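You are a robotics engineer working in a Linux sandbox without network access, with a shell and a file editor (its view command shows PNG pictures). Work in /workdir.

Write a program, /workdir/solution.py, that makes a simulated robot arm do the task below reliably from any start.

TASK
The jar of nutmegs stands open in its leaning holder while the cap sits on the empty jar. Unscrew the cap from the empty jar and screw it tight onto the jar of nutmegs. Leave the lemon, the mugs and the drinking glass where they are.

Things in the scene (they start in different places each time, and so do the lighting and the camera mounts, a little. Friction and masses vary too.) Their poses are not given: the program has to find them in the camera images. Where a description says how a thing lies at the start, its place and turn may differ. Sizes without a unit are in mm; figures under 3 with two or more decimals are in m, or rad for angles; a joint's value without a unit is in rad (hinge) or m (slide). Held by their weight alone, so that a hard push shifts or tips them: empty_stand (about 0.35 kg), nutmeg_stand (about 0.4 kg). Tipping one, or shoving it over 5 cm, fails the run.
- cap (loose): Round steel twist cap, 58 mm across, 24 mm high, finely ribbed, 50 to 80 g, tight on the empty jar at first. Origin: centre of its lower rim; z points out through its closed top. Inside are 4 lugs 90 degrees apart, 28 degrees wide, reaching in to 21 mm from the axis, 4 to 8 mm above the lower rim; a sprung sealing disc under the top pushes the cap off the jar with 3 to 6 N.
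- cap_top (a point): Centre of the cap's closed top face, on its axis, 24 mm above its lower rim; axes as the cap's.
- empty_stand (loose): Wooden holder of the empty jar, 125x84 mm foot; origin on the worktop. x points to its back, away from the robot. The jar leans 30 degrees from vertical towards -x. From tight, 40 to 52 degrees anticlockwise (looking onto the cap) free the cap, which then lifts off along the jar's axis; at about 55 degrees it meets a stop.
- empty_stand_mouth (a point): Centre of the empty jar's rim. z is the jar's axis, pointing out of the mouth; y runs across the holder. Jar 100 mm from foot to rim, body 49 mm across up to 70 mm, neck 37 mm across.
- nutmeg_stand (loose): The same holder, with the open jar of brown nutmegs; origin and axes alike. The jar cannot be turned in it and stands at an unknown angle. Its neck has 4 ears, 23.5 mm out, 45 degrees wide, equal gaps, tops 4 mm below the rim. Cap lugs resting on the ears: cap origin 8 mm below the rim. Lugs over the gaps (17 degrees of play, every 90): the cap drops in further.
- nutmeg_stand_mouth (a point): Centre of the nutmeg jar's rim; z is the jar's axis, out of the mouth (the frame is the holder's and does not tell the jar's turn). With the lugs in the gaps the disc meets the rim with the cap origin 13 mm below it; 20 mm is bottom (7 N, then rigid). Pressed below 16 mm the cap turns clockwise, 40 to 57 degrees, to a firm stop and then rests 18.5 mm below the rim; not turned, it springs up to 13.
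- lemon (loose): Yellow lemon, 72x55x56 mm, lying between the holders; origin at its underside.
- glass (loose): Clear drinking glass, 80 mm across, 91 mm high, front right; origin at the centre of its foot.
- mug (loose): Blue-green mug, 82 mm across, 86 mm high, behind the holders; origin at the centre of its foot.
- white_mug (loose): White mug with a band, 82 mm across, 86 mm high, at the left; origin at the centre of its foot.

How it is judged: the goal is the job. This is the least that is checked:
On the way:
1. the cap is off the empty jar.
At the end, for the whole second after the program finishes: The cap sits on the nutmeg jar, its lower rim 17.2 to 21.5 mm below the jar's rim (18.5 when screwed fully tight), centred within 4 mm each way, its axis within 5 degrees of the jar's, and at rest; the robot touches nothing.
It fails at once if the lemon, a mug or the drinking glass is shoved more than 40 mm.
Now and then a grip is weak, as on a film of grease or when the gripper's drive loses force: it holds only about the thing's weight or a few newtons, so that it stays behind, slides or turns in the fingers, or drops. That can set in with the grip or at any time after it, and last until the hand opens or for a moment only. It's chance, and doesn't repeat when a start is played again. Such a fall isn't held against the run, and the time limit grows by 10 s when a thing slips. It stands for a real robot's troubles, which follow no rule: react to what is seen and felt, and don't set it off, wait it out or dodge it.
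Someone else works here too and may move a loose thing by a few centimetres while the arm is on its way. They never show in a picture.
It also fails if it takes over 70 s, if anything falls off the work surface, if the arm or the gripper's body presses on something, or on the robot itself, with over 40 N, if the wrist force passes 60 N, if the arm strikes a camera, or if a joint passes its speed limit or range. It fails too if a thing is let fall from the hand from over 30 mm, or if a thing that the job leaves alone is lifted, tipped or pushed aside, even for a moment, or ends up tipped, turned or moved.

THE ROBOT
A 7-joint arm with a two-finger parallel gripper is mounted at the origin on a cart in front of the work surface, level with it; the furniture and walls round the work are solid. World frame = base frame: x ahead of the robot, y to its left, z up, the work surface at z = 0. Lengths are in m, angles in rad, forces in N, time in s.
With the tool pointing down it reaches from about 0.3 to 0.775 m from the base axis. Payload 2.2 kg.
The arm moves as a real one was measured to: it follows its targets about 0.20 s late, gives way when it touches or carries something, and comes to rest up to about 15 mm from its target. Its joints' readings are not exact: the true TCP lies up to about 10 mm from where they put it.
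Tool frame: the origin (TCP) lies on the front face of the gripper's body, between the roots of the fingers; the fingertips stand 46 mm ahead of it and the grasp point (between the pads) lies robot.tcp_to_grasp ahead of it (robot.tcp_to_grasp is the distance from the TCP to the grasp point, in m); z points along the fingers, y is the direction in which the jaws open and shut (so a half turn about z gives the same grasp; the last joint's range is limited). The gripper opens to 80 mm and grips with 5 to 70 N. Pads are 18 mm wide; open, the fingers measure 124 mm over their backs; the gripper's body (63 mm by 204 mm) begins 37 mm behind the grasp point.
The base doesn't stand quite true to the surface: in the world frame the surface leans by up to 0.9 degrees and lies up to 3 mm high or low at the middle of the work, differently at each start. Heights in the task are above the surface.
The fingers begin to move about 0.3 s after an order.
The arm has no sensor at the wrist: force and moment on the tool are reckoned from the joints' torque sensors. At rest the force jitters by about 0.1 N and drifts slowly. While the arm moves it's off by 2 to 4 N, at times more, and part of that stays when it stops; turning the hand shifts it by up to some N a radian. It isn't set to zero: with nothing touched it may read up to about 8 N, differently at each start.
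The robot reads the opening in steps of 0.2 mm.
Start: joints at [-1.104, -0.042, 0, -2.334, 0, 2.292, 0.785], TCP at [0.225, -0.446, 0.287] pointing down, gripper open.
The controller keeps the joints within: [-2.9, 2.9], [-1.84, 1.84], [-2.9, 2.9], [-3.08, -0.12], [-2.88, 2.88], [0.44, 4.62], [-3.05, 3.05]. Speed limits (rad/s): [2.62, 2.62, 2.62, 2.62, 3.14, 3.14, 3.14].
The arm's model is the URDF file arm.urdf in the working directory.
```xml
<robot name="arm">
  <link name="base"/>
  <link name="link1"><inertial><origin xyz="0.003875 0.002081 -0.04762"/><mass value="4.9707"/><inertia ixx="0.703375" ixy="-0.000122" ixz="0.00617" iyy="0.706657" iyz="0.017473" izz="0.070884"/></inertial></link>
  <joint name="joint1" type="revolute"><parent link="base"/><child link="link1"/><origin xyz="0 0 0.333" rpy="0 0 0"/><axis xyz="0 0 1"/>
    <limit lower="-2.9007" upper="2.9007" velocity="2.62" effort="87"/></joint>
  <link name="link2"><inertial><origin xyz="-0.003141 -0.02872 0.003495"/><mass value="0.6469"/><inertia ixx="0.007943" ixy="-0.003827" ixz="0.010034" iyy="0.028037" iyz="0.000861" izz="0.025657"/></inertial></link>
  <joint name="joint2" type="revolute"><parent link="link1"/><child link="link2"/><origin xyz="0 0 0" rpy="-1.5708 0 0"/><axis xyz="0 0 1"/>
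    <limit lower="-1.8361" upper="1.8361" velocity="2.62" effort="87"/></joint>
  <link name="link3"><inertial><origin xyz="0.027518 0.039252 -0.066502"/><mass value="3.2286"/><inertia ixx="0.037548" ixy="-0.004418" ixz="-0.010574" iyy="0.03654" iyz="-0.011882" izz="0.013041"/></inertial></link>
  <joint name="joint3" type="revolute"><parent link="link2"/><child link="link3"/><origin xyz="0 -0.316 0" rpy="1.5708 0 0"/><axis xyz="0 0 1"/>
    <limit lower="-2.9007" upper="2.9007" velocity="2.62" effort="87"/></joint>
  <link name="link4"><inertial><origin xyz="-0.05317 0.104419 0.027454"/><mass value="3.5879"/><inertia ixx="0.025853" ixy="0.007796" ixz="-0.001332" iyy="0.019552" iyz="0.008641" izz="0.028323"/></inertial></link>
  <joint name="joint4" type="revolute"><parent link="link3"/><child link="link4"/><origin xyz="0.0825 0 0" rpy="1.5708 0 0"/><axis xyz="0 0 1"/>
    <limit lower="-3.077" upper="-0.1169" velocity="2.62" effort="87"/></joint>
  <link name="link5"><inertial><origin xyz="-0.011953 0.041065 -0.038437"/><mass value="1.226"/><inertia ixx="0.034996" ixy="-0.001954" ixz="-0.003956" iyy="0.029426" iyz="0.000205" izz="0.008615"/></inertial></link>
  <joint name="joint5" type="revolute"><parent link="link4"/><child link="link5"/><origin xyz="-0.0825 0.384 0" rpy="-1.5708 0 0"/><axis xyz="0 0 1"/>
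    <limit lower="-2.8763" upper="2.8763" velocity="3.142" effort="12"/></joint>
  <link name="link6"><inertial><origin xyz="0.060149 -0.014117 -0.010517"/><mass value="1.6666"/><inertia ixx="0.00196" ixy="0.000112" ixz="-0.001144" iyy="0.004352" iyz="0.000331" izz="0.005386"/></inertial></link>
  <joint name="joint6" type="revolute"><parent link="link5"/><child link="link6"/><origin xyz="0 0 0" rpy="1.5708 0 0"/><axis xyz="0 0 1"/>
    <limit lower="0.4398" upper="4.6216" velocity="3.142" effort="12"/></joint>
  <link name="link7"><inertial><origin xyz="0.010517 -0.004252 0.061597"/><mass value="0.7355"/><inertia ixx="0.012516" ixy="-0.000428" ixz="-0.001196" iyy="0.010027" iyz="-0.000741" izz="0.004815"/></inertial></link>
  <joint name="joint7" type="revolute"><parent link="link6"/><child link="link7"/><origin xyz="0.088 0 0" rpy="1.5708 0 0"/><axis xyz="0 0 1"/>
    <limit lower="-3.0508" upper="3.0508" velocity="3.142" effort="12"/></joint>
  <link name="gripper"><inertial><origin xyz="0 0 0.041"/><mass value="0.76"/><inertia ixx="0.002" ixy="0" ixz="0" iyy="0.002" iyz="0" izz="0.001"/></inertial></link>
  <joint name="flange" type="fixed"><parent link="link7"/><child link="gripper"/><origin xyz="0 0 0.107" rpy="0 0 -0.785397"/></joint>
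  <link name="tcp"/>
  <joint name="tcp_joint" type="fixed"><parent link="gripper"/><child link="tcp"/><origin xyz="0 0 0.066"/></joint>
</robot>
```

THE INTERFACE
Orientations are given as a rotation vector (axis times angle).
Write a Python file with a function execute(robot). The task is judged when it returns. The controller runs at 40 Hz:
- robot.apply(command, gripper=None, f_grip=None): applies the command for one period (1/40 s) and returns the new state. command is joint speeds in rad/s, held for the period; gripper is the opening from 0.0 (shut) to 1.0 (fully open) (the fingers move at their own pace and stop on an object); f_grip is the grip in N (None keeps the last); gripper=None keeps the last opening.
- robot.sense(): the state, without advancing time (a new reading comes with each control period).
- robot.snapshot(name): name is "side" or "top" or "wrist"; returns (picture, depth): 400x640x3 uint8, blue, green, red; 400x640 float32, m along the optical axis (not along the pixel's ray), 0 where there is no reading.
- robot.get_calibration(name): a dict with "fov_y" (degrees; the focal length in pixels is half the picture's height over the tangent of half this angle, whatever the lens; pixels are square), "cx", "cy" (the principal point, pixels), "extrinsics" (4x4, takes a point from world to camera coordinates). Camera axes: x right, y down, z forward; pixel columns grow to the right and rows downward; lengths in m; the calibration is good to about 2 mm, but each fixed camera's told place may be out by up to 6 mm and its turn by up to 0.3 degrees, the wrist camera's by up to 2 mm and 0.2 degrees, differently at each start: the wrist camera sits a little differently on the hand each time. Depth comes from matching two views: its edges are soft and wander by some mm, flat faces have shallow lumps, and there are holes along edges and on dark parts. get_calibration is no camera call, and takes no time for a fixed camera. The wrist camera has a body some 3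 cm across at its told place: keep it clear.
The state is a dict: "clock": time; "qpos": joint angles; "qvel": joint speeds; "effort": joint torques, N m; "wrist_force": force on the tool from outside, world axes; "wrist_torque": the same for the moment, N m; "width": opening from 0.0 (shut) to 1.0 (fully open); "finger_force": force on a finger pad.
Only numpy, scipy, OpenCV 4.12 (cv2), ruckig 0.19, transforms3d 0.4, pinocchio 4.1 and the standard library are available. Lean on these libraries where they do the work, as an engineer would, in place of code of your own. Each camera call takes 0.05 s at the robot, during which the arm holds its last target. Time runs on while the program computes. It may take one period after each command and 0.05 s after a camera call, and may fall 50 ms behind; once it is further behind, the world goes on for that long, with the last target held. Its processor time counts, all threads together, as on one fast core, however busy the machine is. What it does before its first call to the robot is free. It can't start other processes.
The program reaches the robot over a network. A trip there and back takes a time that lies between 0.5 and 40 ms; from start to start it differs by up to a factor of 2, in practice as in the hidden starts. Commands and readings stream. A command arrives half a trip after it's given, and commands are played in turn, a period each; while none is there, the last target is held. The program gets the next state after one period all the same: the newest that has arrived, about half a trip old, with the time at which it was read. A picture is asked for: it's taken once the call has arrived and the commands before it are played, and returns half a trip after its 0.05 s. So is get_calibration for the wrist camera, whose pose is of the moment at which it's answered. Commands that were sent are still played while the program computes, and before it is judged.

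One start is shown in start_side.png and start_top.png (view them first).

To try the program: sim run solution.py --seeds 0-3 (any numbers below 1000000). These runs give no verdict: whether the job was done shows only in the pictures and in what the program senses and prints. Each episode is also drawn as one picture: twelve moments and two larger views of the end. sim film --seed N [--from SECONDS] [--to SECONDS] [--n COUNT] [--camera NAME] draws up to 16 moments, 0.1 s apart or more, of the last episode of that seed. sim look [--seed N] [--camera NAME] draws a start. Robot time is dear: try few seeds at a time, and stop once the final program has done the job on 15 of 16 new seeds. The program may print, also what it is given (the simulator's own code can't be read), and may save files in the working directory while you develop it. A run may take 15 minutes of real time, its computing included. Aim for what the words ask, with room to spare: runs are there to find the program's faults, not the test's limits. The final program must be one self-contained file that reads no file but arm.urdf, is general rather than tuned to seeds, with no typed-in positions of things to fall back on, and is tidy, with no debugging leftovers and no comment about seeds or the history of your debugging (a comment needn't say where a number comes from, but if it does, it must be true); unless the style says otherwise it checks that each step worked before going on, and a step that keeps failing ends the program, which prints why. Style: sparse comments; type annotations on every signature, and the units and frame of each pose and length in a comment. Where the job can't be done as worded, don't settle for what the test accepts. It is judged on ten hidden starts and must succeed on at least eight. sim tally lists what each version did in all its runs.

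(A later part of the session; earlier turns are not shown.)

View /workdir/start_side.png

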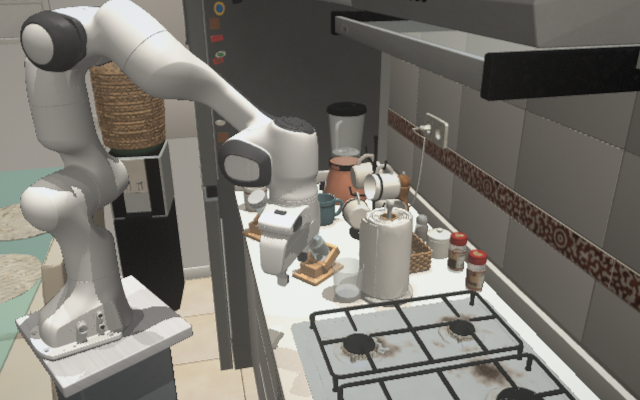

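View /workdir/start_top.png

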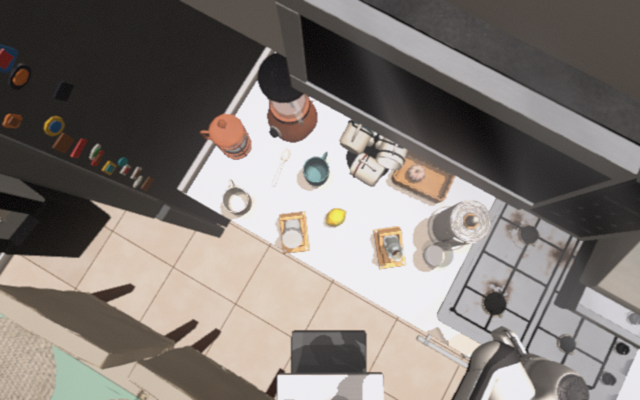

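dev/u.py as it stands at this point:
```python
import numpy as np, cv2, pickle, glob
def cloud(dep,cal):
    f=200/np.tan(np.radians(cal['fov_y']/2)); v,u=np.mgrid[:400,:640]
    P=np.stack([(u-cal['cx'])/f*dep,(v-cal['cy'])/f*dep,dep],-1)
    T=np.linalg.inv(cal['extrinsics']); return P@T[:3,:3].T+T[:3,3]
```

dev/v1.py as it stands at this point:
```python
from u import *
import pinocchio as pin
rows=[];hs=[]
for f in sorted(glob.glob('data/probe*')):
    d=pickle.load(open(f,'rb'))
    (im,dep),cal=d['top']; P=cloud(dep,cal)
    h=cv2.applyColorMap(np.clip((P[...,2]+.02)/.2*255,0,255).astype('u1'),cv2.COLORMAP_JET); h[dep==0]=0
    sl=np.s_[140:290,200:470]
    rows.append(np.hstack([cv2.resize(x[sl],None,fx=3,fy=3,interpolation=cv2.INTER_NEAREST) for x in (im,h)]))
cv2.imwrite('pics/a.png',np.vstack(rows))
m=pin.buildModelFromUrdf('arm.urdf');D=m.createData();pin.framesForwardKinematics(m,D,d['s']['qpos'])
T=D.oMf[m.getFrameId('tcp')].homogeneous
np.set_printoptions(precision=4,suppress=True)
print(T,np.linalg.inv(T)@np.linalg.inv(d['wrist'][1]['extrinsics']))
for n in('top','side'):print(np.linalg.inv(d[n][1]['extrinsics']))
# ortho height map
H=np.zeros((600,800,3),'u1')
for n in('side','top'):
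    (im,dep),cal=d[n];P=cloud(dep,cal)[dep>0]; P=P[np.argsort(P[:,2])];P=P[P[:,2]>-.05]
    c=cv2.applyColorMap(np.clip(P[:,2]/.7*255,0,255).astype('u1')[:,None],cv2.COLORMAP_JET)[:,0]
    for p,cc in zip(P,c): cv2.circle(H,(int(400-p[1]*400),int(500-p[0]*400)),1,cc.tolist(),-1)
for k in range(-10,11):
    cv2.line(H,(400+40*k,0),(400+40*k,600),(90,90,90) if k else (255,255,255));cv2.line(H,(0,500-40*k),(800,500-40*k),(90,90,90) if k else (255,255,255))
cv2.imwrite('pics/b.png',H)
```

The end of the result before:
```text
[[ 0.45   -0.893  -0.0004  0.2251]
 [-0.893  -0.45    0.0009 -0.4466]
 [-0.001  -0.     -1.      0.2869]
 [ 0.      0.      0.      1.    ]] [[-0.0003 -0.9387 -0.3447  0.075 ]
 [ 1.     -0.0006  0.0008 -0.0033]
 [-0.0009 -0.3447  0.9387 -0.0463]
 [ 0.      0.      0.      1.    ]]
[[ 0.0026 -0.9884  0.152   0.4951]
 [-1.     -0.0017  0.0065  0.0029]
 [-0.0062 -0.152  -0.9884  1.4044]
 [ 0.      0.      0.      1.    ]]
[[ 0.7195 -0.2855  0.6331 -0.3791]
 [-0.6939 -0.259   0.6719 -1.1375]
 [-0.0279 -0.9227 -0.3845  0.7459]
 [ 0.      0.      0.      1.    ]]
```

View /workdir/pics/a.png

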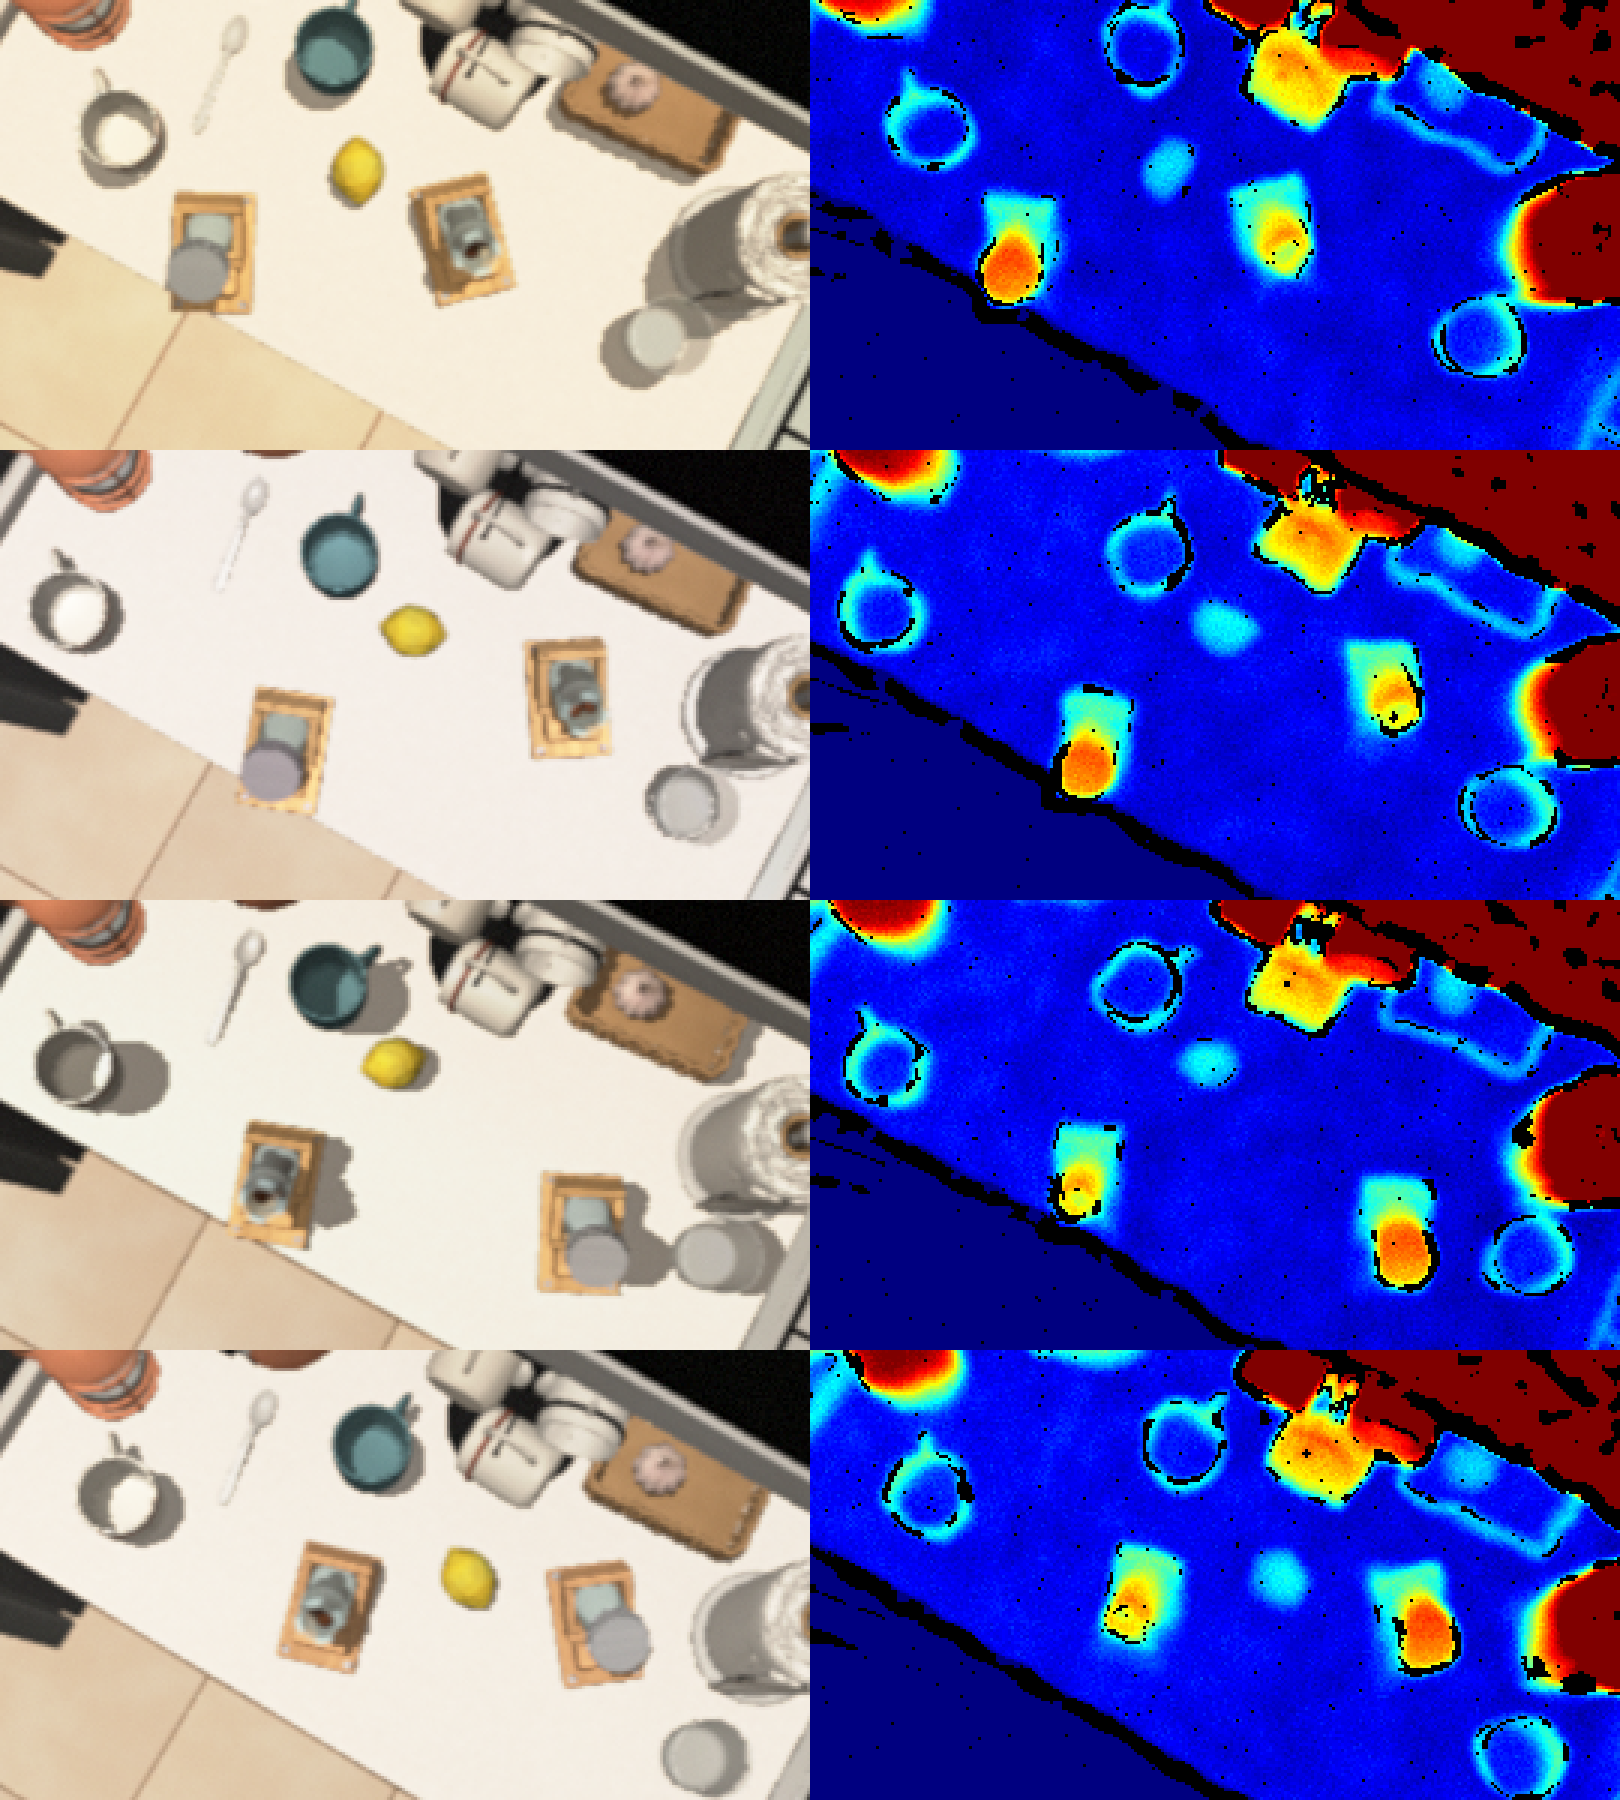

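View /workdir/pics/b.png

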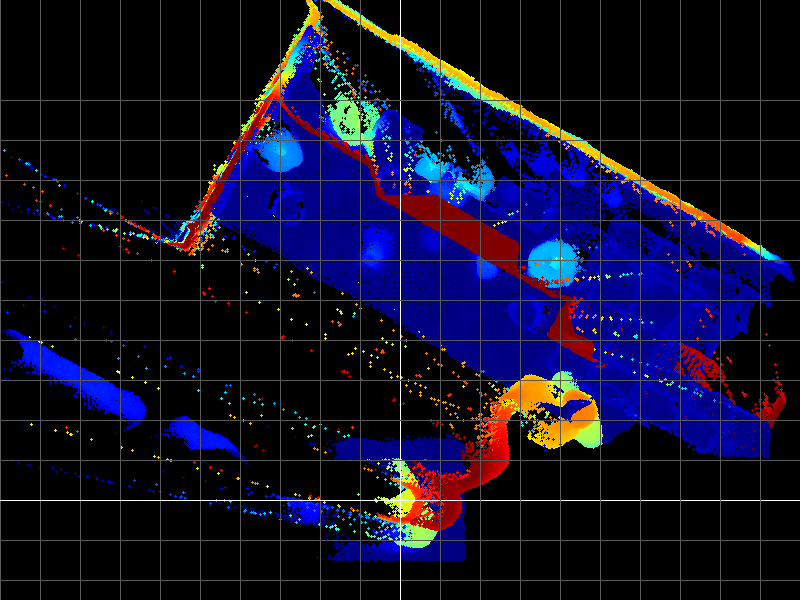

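```bash
cd /workdir; cat > dev/v2.py <<'E'
from u import *
np.set_printoptions(precision=4,suppress=True)
def find(im,dep,cal):
    P=cloud(dep,cal); z=np.where(dep>0,P[...,2],-1)
    hsv=cv2.cvtColor(im,cv2.COLOR_BGR2HSV)
    wood=(hsv[...,0]>=8)&(hsv[...,0]<=22)&(hsv[...,1]>85)&(z>-.01)&(z<.11)
    hi=cv2.morphologyEx(((z>.105)&(z<.6)).astype('u1'),cv2.MORPH_CLOSE,np.ones((3,3)))
    n,lab,st,_=cv2.connectedComponentsWithStats(hi)
    out=[]
    for k in range(1,n):
        if not 60<st[k,4]<900: continue
        p=P[(lab==k)&(z>0)]; c=np.median(p,0)
        w=P[wood&(np.linalg.norm(P[...,:2]-c[:2],axis=-1)<.1)]
        if len(w)<50: continue
        r=cv2.minAreaRect(w[:,:2].astype('f4'))
        out.append((c,np.percentile(p[:,2],95),st[k,4],len(w),r))
    return out
if __name__=='__main__':
  for f in sorted(glob.glob('data/probe*')):
    d=pickle.load(open(f,'rb'))
    (im,dep),cal=d['top']
    for o in find(im,dep,cal): print(o[:4],np.array(o[4][0]),np.array(o[4][1]),o[4][2])
    print()
E
python3 dev/v2.py
```

```text
(array([ 0.6004, -0.0889,  0.1133]), np.float64(0.12564205284203356), np.int32(128), 649) [ 0.6046 -0.0894] [0.1237 0.0825] 13.229278564453125
(array([0.5727, 0.166 , 0.1296]), np.float64(0.14114311712879463), np.int32(315), 505) [0.5938 0.168 ] [0.1251 0.0847] 1.0327309370040894

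(array([ 0.599 , -0.1987,  0.1154]), np.float64(0.1281187258954733), np.int32(143), 586) [ 0.6065 -0.1951] [0.1212 0.0799] 2.498818874359131
(array([0.5338, 0.0995, 0.1283]), np.float64(0.13804307768717244), np.int32(278), 386) [0.5584 0.099 ] [0.0791 0.115 ] 80.699951171875

(array([0.5689, 0.1103, 0.1116]), np.float64(0.12372775171873895), np.int32(126), 468) [0.5793 0.114 ] [0.0845 0.1194] 79.34001922607422
(array([ 0.4966, -0.1988,  0.128 ]), np.float64(0.13840681100606878), np.int32(313), 501) [ 0.5178 -0.2036] [0.0825 0.1218] 85.86839294433594

(array([0.6126, 0.0665, 0.1122]), np.float64(0.12679243045951302), np.int32(183), 577) [0.6208 0.0641] [0.0817 0.1209] 76.4268798828125
(array([ 0.586 , -0.212 ,  0.1311]), np.float64(0.14254697014084103), np.int32(324), 510) [ 0.6046 -0.2098] [0.1205 0.0797] 7.991420269012451
```

```bash
cd /workdir; cat > dev/probe2.py <<'E'
import numpy as np, pickle, time, sys, cv2
sys.path.insert(0,'/workdir/dev')
import pinocchio as pin
from scipy.spatial.transform import Rotation as Ro
from v2 import find
np.set_printoptions(precision=4,suppress=True)
m=pin.buildModelFromUrdf('arm.urdf');D=m.createData();F=m.getFrameId('tcp')
def fk(q):
    pin.framesForwardKinematics(m,D,q);return D.oMf[F].homogeneous.copy()
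def ik(T,q):
    q=q.copy()
    for i in range(50):
        A=fk(q);e=np.r_[T[:3,3]-A[:3,3],pin.log3(T[:3,:3]@A[:3,:3].T)]
        J=pin.computeFrameJacobian(m,D,q,F,pin.LOCAL_WORLD_ALIGNED)
        Ji=np.linalg.pinv(J);dq=Ji@e+(np.eye(7)-Ji@J)@np.array([0,0,-q[2],0,0,0,0])*.5
        q+=dq*min(1,.3/abs(dq).max())
    return q
def execute(robot):
    log=[];shots=[]
    s=robot.sense();qc=s['qpos'].copy()
    (im,dep),cal=robot.snapshot('top'),robot.get_calibration('top')
    top=(im,dep,cal)
    def step(q,**k):
        nonlocal qc,s
        s=robot.apply((q-qc)*40,**k);qc=q.copy();log.append((qc,s))
    def go(q,T):
        q0=qc.copy();n=int(T*40)
        for i in range(1,n+1):
            u=i/n;step(q0+(q-q0)*(10*u**3-15*u**4+6*u**5))
    def hold(T,**k):
        for i in range(int(T*40)):step(qc,**k)
    def shot(tag):
        shots.append((tag,robot.snapshot('wrist'),robot.get_calibration('wrist'),robot.sense()))
    st=sorted(find(im,dep,cal),key=lambda o:o[0][1])
    first=True
    for c,h,a,_,r in st:
        yaw=np.radians((r[2]+45)%90-45)
        Rj=Ro.from_euler('ZY',[yaw,-np.pi/6]).as_matrix()
        mouth=np.r_[r[0],0.12]+np.array([np.cos(yaw),np.sin(yaw),0])*-.025
        def pose(d,roll=0,dx=0,dy=0):
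            T=np.eye(4);T[:3,:3]=Rj@Ro.from_euler('z',roll).as_matrix()@np.diag([1,-1,-1]);T[:3,3]=mouth+Rj@[dx,dy,d];return T
        if first: go(ik(pose(.2),qc),2);first=False
        for tag,T,t in(('far',pose(.15),1.5),('axial',pose(.11,0,-.06),1),('near',pose(.085),1),('roll',pose(.085,.5),1),('far2',pose(.15),1)):
            q=ik(T,qc);go(q,t);hold(.8);shot((tag,a>230,T))
            print(tag,q,(s['qpos']-qc)*1e3,(fk(s['qpos'])-T)[:3,3]*1e3,s['wrist_force'],s['wrist_torque'])
    # small slow moves
    for T in (pose(.14),pose(.15),pose(.15,0,.005),pose(.15),pose(.15,0,0,.005),pose(.15)):
        go(ik(T,qc),1);hold(.4);print((fk(s['qpos'])-T)[:3,3]*1e3,s['wrist_force'])
    hold(1.2,gripper=.72);shot(('g',0,T));hold(1.5,gripper=0.);shot(('g',0,T))
    pickle.dump((top,shots,log),open('data/p2_%d.pkl'%int(time.time()*1000),'wb'))
E
sim run dev/probe2.py --seeds 0-1
cat > dev/v3.py <<'E'
from u import *
for k,f in enumerate(sorted(glob.glob('data/p2*'))):
    top,shots,log=pickle.load(open(f,'rb'))
    ims=[s[1][0] for s in shots]
    cv2.imwrite('pics/w%d.png'%k,np.vstack([np.hstack(ims[i:i+3]) for i in range(0,12,3)]))
E
python3 dev/v3.py
```

View /workdir/pics/w0.png

```text
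seed 0: ran (34.38 s, 0.12 s of it while the program computed)
  peaks (forces smoothed over 0.04 s; joint_speed as a share of its limit): {'wrist_N': 1.61, 'joint_speed': 0.71}
  printed:
    far [-0.3758  0.1062  0.     -2.3644  0.8946  2.8202 -0.5394] [-12.1906 -10.8279   5.9149 -12.6122 -36.7523 -16.1878  29.2643] [-4.6244  1.4241 -0.6592] [-6.1622 -0.8364 -5.1382] [-0.5577  2.0751  0.3279]
    axial [-0.3758  0.2037  0.     -2.3902  1.2584  2.8797 -0.9186] [-12.2137   4.7984   5.9037   5.2729 -35.1548 -17.3338  28.7663] [ 1.9056 -0.3758 -1.0168] [-4.8693 -1.5692 -4.9807] [-0.6518  1.8574  0.1746]
    near [-0.3238  0.3008 -0.     -2.2428  1.0854  2.8862 -0.6945] [ -8.1101 -10.6138   5.893  -11.637   30.3788 -15.3294 -39.4065] [-4.567   2.4458 -0.5144] [-4.461  -1.0206 -5.6756] [-0.6404  1.9173  0.2082]
    roll [-0.3238  0.3008  0.     -2.2428  1.0854  2.8862 -1.1945] [ -8.1025 -10.6148   5.8908 -11.1566  19.3115 -15.3253   0.0613] [-4.0154  2.461  -0.1037] [-6.7213 -4.9761 -5.4892] [-1.2226  2.1663  0.0833]
    far2 [-0.3758  0.1062 -0.     -2.3644  0.8946  2.8202 -0.5394] [  8.8367  31.1047  -0.7099  23.3066  34.8875  21.0264 -36.8955] [ 7.205  -2.0911 -5.6275] [-5.4299 -1.8005 -6.6306] [-0.7205  2.1367  0.1658]
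    far [ 0.0917  0.0561  0.     -2.454  -0.8954  2.9333  1.9572] [ -0.276   29.2955   7.6392  26.0572  31.4641 -21.7677 -34.0513] [ 6.9494  0.5114 -6.1247] [-3.4762 -0.2104 -5.4242] [0.1134 1.7671 0.0468]
    axial [ 0.0713  0.1662 -0.     -2.4495 -1.4224  2.9876  2.475 ] [  9.0714   0.575    1.948   -1.7187  35.3546 -26.3561 -34.5149] [ 0.3055  0.4006 -1.6101] [-3.3823 -0.7055 -5.1869] [ 0.074   1.7423 -0.0035]
    near [ 0.043   0.2679  0.     -2.3071 -1.165   2.9907  2.1901] [  6.2128 -10.6305   0.0331  -9.7781 -31.4441 -25.4317  34.2292] [-5.1268 -0.4151 -1.0796] [-4.3311 -1.0468 -5.7064] [ 0.0175  1.9363 -0.0306]
    roll [ 0.043   0.2679  0.     -2.3071 -1.165   2.9907  1.6901] [  6.2106 -10.6271   0.0363  -9.4083 -29.7312 -24.5446  34.2227] [-4.8765 -0.2841 -0.813 ] [-5.1814 -2.9392 -6.2575] [-0.3373  2.0713 -0.123 ]
    far2 [ 0.0917  0.0561  0.     -2.454  -0.8954  2.9333  1.9572] [ -9.9305  31.5881   0.0366  23.4334 -27.3182  16.5062  -8.0894] [ 7.2227 -1.3444 -5.6544] [-3.1339  0.6188 -4.9438] [0.204  1.725  0.1491]
    [ 1.5092 -0.2422 -0.0772] [-3.2652  0.6763 -4.4867]
    [ 6.7216 -1.3862 -6.6511] [-2.9308  0.0458 -5.1161]
    [ 3.2182 -0.8137 -7.6538] [-3.2049  0.2353 -5.0617]
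    [ 6.9985 -1.2642 -5.5147] [-3.0134 -0.0443 -5.0501]
    [ 4.7874 -1.7682 -5.973 ] [-3.0277 -0.5739 -4.9354]
    [ 5.9936  2.6914 -6.0257] [-3.1438 -0.2511 -4.9158]
seed 1: ran (34.29 s)
  peaks (forces smoothed over 0.04 s; joint_speed as a share of its limit): {'wrist_N': 1.43, 'joint_speed': 0.7}
  printed:
    far [-0.147   0.0271 -0.     -2.4817  0.9305  2.9095 -0.4632] [-15.2947 -10.3194   7.9405 -12.4521 -37.5157 -16.7263  29.9001] [-4.4027  0.3951 -0.9569] [-1.1851  4.5017  0.9222] [-0.2377  0.6341  0.3737]
    axial [-0.1344  0.1391  0.     -2.4812  1.4248  2.9601 -0.9568] [-15.7243  -6.48     7.9459 -11.9117 -37.8094 -17.8136  29.3572] [-3.0558  0.3727 -1.3198] [-1.0229  2.9133  2.4002] [-0.2394  0.5159  0.2469]
    near [-0.0951  0.2404 -0.     -2.3381  1.2031  2.9692 -0.6975] [-11.5388 -10.024    7.9161 -10.2513  30.1101 -16.633  -40.1956] [-4.848   0.9689 -0.8203] [-2.0739  2.5418  2.0409] [-0.2404  0.5438  0.2152]
    roll [-0.0951  0.2404  0.     -2.3381  1.2031  2.9692 -1.1975] [-11.0957 -10.0232   7.9177 -10.1815  18.8381 -16.3905  -0.3277] [-4.2686  1.3159 -0.4686] [-2.7127  4.5994  1.4811] [-0.2335  0.5984  0.45  ]
    far2 [-0.147   0.0271 -0.     -2.4817  0.9305  2.9095 -0.4632] [  9.5818  32.6166  -1.0742  23.5364  35.8265  21.8238 -37.4975] [ 7.0329 -0.9115 -5.5641] [0.6749 2.3297 0.7443] [-0.185   0.7235  0.2002]
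    far [ 0.2337  0.0356  0.     -2.4992 -0.8575  2.9996  1.8254] [ -0.4167  24.0975   6.9406  20.902   32.5335 -21.1281 -35.3308] [ 5.7749  0.5877 -5.3799] [0.8509 2.8406 1.4994] [-0.0232  0.6319  0.2505]
    axial [ 0.1967  0.1564 -0.     -2.4649 -1.5304  3.0525  2.4708] [  7.7019  -8.6613   1.0914 -14.3985  36.8814 -26.011  -36.5906] [-2.7129 -1.1417 -1.3478] [-0.445   2.5823  0.5634] [0.0168 0.7069 0.19  ]
    near [ 0.1849  0.2573  0.     -2.3341 -1.1975  3.0523  2.1263] [  6.0808 -10.9357  -0.1811  -9.3935 -31.4715 -25.7227  34.2367] [-4.896  -1.3139 -1.1349] [-1.3848  3.3546  1.8042] [-0.0347  0.6135  0.2458]
    roll [ 0.1849  0.2573  0.     -2.3341 -1.1975  3.0523  1.6263] [  6.0866 -10.9348  -0.185   -9.1029 -29.6559 -24.7439  34.1747] [-4.686  -1.1436 -0.8748] [-1.3888  3.0613  0.8687] [0.0192 0.6905 0.2762]
    far2 [ 0.2337  0.0356  0.     -2.4992 -0.8575  2.9996  1.8254] [-10.954   31.9143  -0.1845  23.0857 -27.9121  17.3138  -8.449 ] [ 7.2246 -0.6171 -5.5918] [0.6765 2.4817 0.9826] [-0.0318  0.7007  0.2128]
    [ 1.5381 -0.8752 -0.0973] [0.5975 2.7288 2.225 ]
    [ 6.9155 -0.6967 -6.5107] [-0.2612  2.918   1.4335]
    [ 3.6015 -1.096  -7.4225] [-0.2271  3.3     1.2176]
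    [ 7.1922 -0.487  -5.5045] [0.0983 2.7359 1.408 ]
    [ 5.5491 -1.1792 -5.9468] [0.9832 2.003  1.1604]
    [ 5.5624  3.4433 -5.9855] [0.807  2.1607 1.0792]
seed 0 drawn, picture: /workdir/pics/film_6_0.png
seed 1 drawn, picture: /workdir/pics/film_6_1.png
2 run
```

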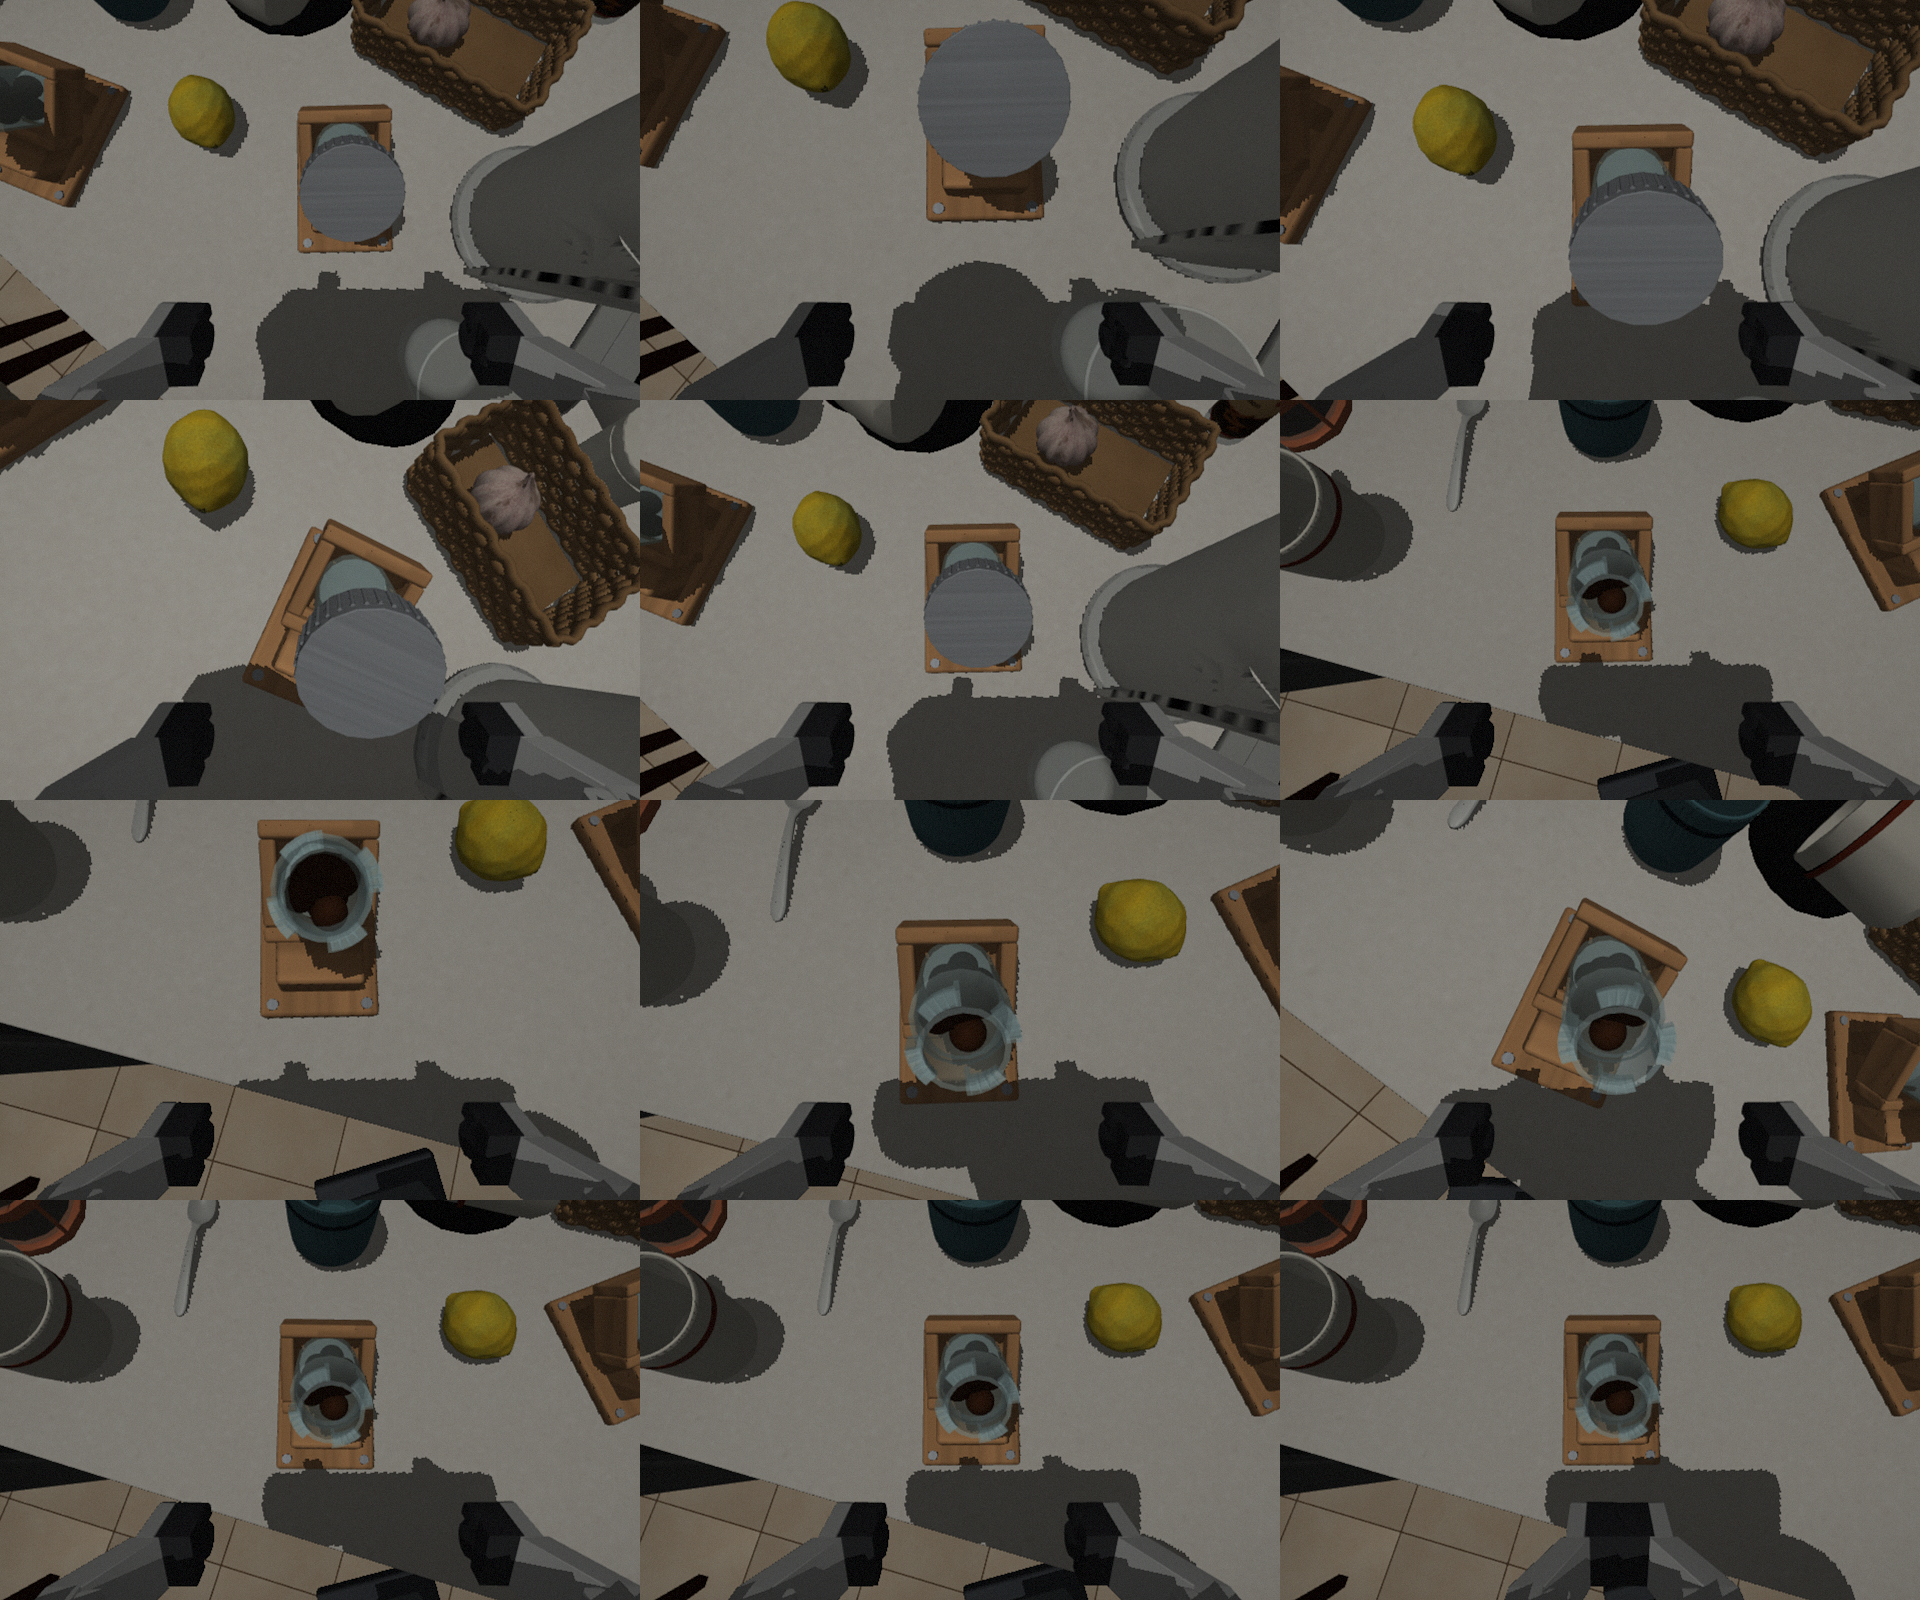

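```bash
cd /workdir; cat > dev/v4.py <<'E'
from u import *
rows=[]
for k,f in enumerate(sorted(glob.glob('data/p2*'))):
    top,shots,log=pickle.load(open(f,'rb'))
    for grp in ((0,1,2),(5,6,7)):
      a=[];b=[]
      for i in grp:
        tag,(im,dep),cal,s=shots[i]
        P=cloud(dep,cal); T=tag[2]; ax=-T[:3,2]
        d={'far':.15,'axial':.11,'near':.085}[tag[0]]
        h=(P-T[:3,3])@ax+d
        h=cv2.applyColorMap(np.clip((h+.04)/.07*255,0,255).astype('u1'),cv2.COLORMAP_JET); h[dep==0]=0
        v={'far':195,'axial':100,'near':235}[tag[0]]
        sl=np.s_[v-100:v+100,235:435]
        a+=[cv2.resize(x[sl],None,fx=1.6,fy=1.6,interpolation=cv2.INTER_CUBIC) for x in (cv2.convertScaleAbs(im,alpha=1.5),h)]
      rows.append(np.hstack(a))
cv2.imwrite('pics/a.png',np.vstack(rows))
E
python3 dev/v4.py
cat >> dev/u.py <<'E'
def plot(fn,t,panels,W=1800,H=200):
    out=[];cols=[(0,0,220),(0,150,0),(220,0,0),(0,160,200),(180,0,180),(160,160,0),(0,0,0)]
    t=np.asarray(t)
    for name,Y in panels:
        Y=np.asarray(Y,float).reshape(len(t),-1);im=np.full((H,W,3),255,'u1')
        lo,hi=np.nanmin(Y),np.nanmax(Y);hi=max(hi,lo+1e-6)
        X=(t-t[0])/(t[-1]-t[0])*(W-70)+60;fy=lambda y:H-10-(y-lo)/(hi-lo)*(H-25)
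        st=10**np.floor(np.log10((hi-lo)/2));st*=1 if (hi-lo)/st<8 else 2
        for y in np.arange(np.ceil(lo/st)*st,hi,st):
            cv2.line(im,(60,int(fy(y))),(W,int(fy(y))),(220,)*3);cv2.putText(im,'%.3g'%(round(y,6)),(2,int(fy(y))+4),0,.4,(0,0,0))
        for s in range(int(np.ceil(t[0])),int(t[-1])+1):
            x=int((s-t[0])/(t[-1]-t[0])*(W-70)+60);cv2.line(im,(x,0),(x,H),(225,)*3);cv2.putText(im,str(s),(x,H-1),0,.35,(0,0,0))
        for j in range(Y.shape[1]):
            ok=np.isfinite(Y[:,j]);cv2.polylines(im,[np.c_[X,fy(Y[:,j])][ok].astype('i4')],False,cols[j%7],1,cv2.LINE_AA)
        cv2.putText(im,name,(70,14),0,.5,(0,0,0));out.append(im)
    cv2.imwrite(fn,np.vstack(out))
E
cat > dev/v5.py <<'E'
from u import *
top,shots,log=pickle.load(open(sorted(glob.glob('data/p2*'))[0],'rb'))
qc=np.array([l[0] for l in log]);g=lambda k:np.array([l[1][k] for l in log])
e=(qc-g('qpos'))*1e3
plot('pics/b.png',g('clock'),[('qc',qc),('err1-4',np.clip(e[:,:4],-80,80)),('err5-7',np.clip(e[:,4:],-100,100)),('qvel',np.clip(g('qvel'),-.3,.3)),('F',g('wrist_force')),('M',g('wrist_torque')),('tau7',g('effort')[:,6]),('w',g('width'))])
E
python3 dev/v5.py
```

View /workdir/pics/a.png

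View /workdir/pics/b.png

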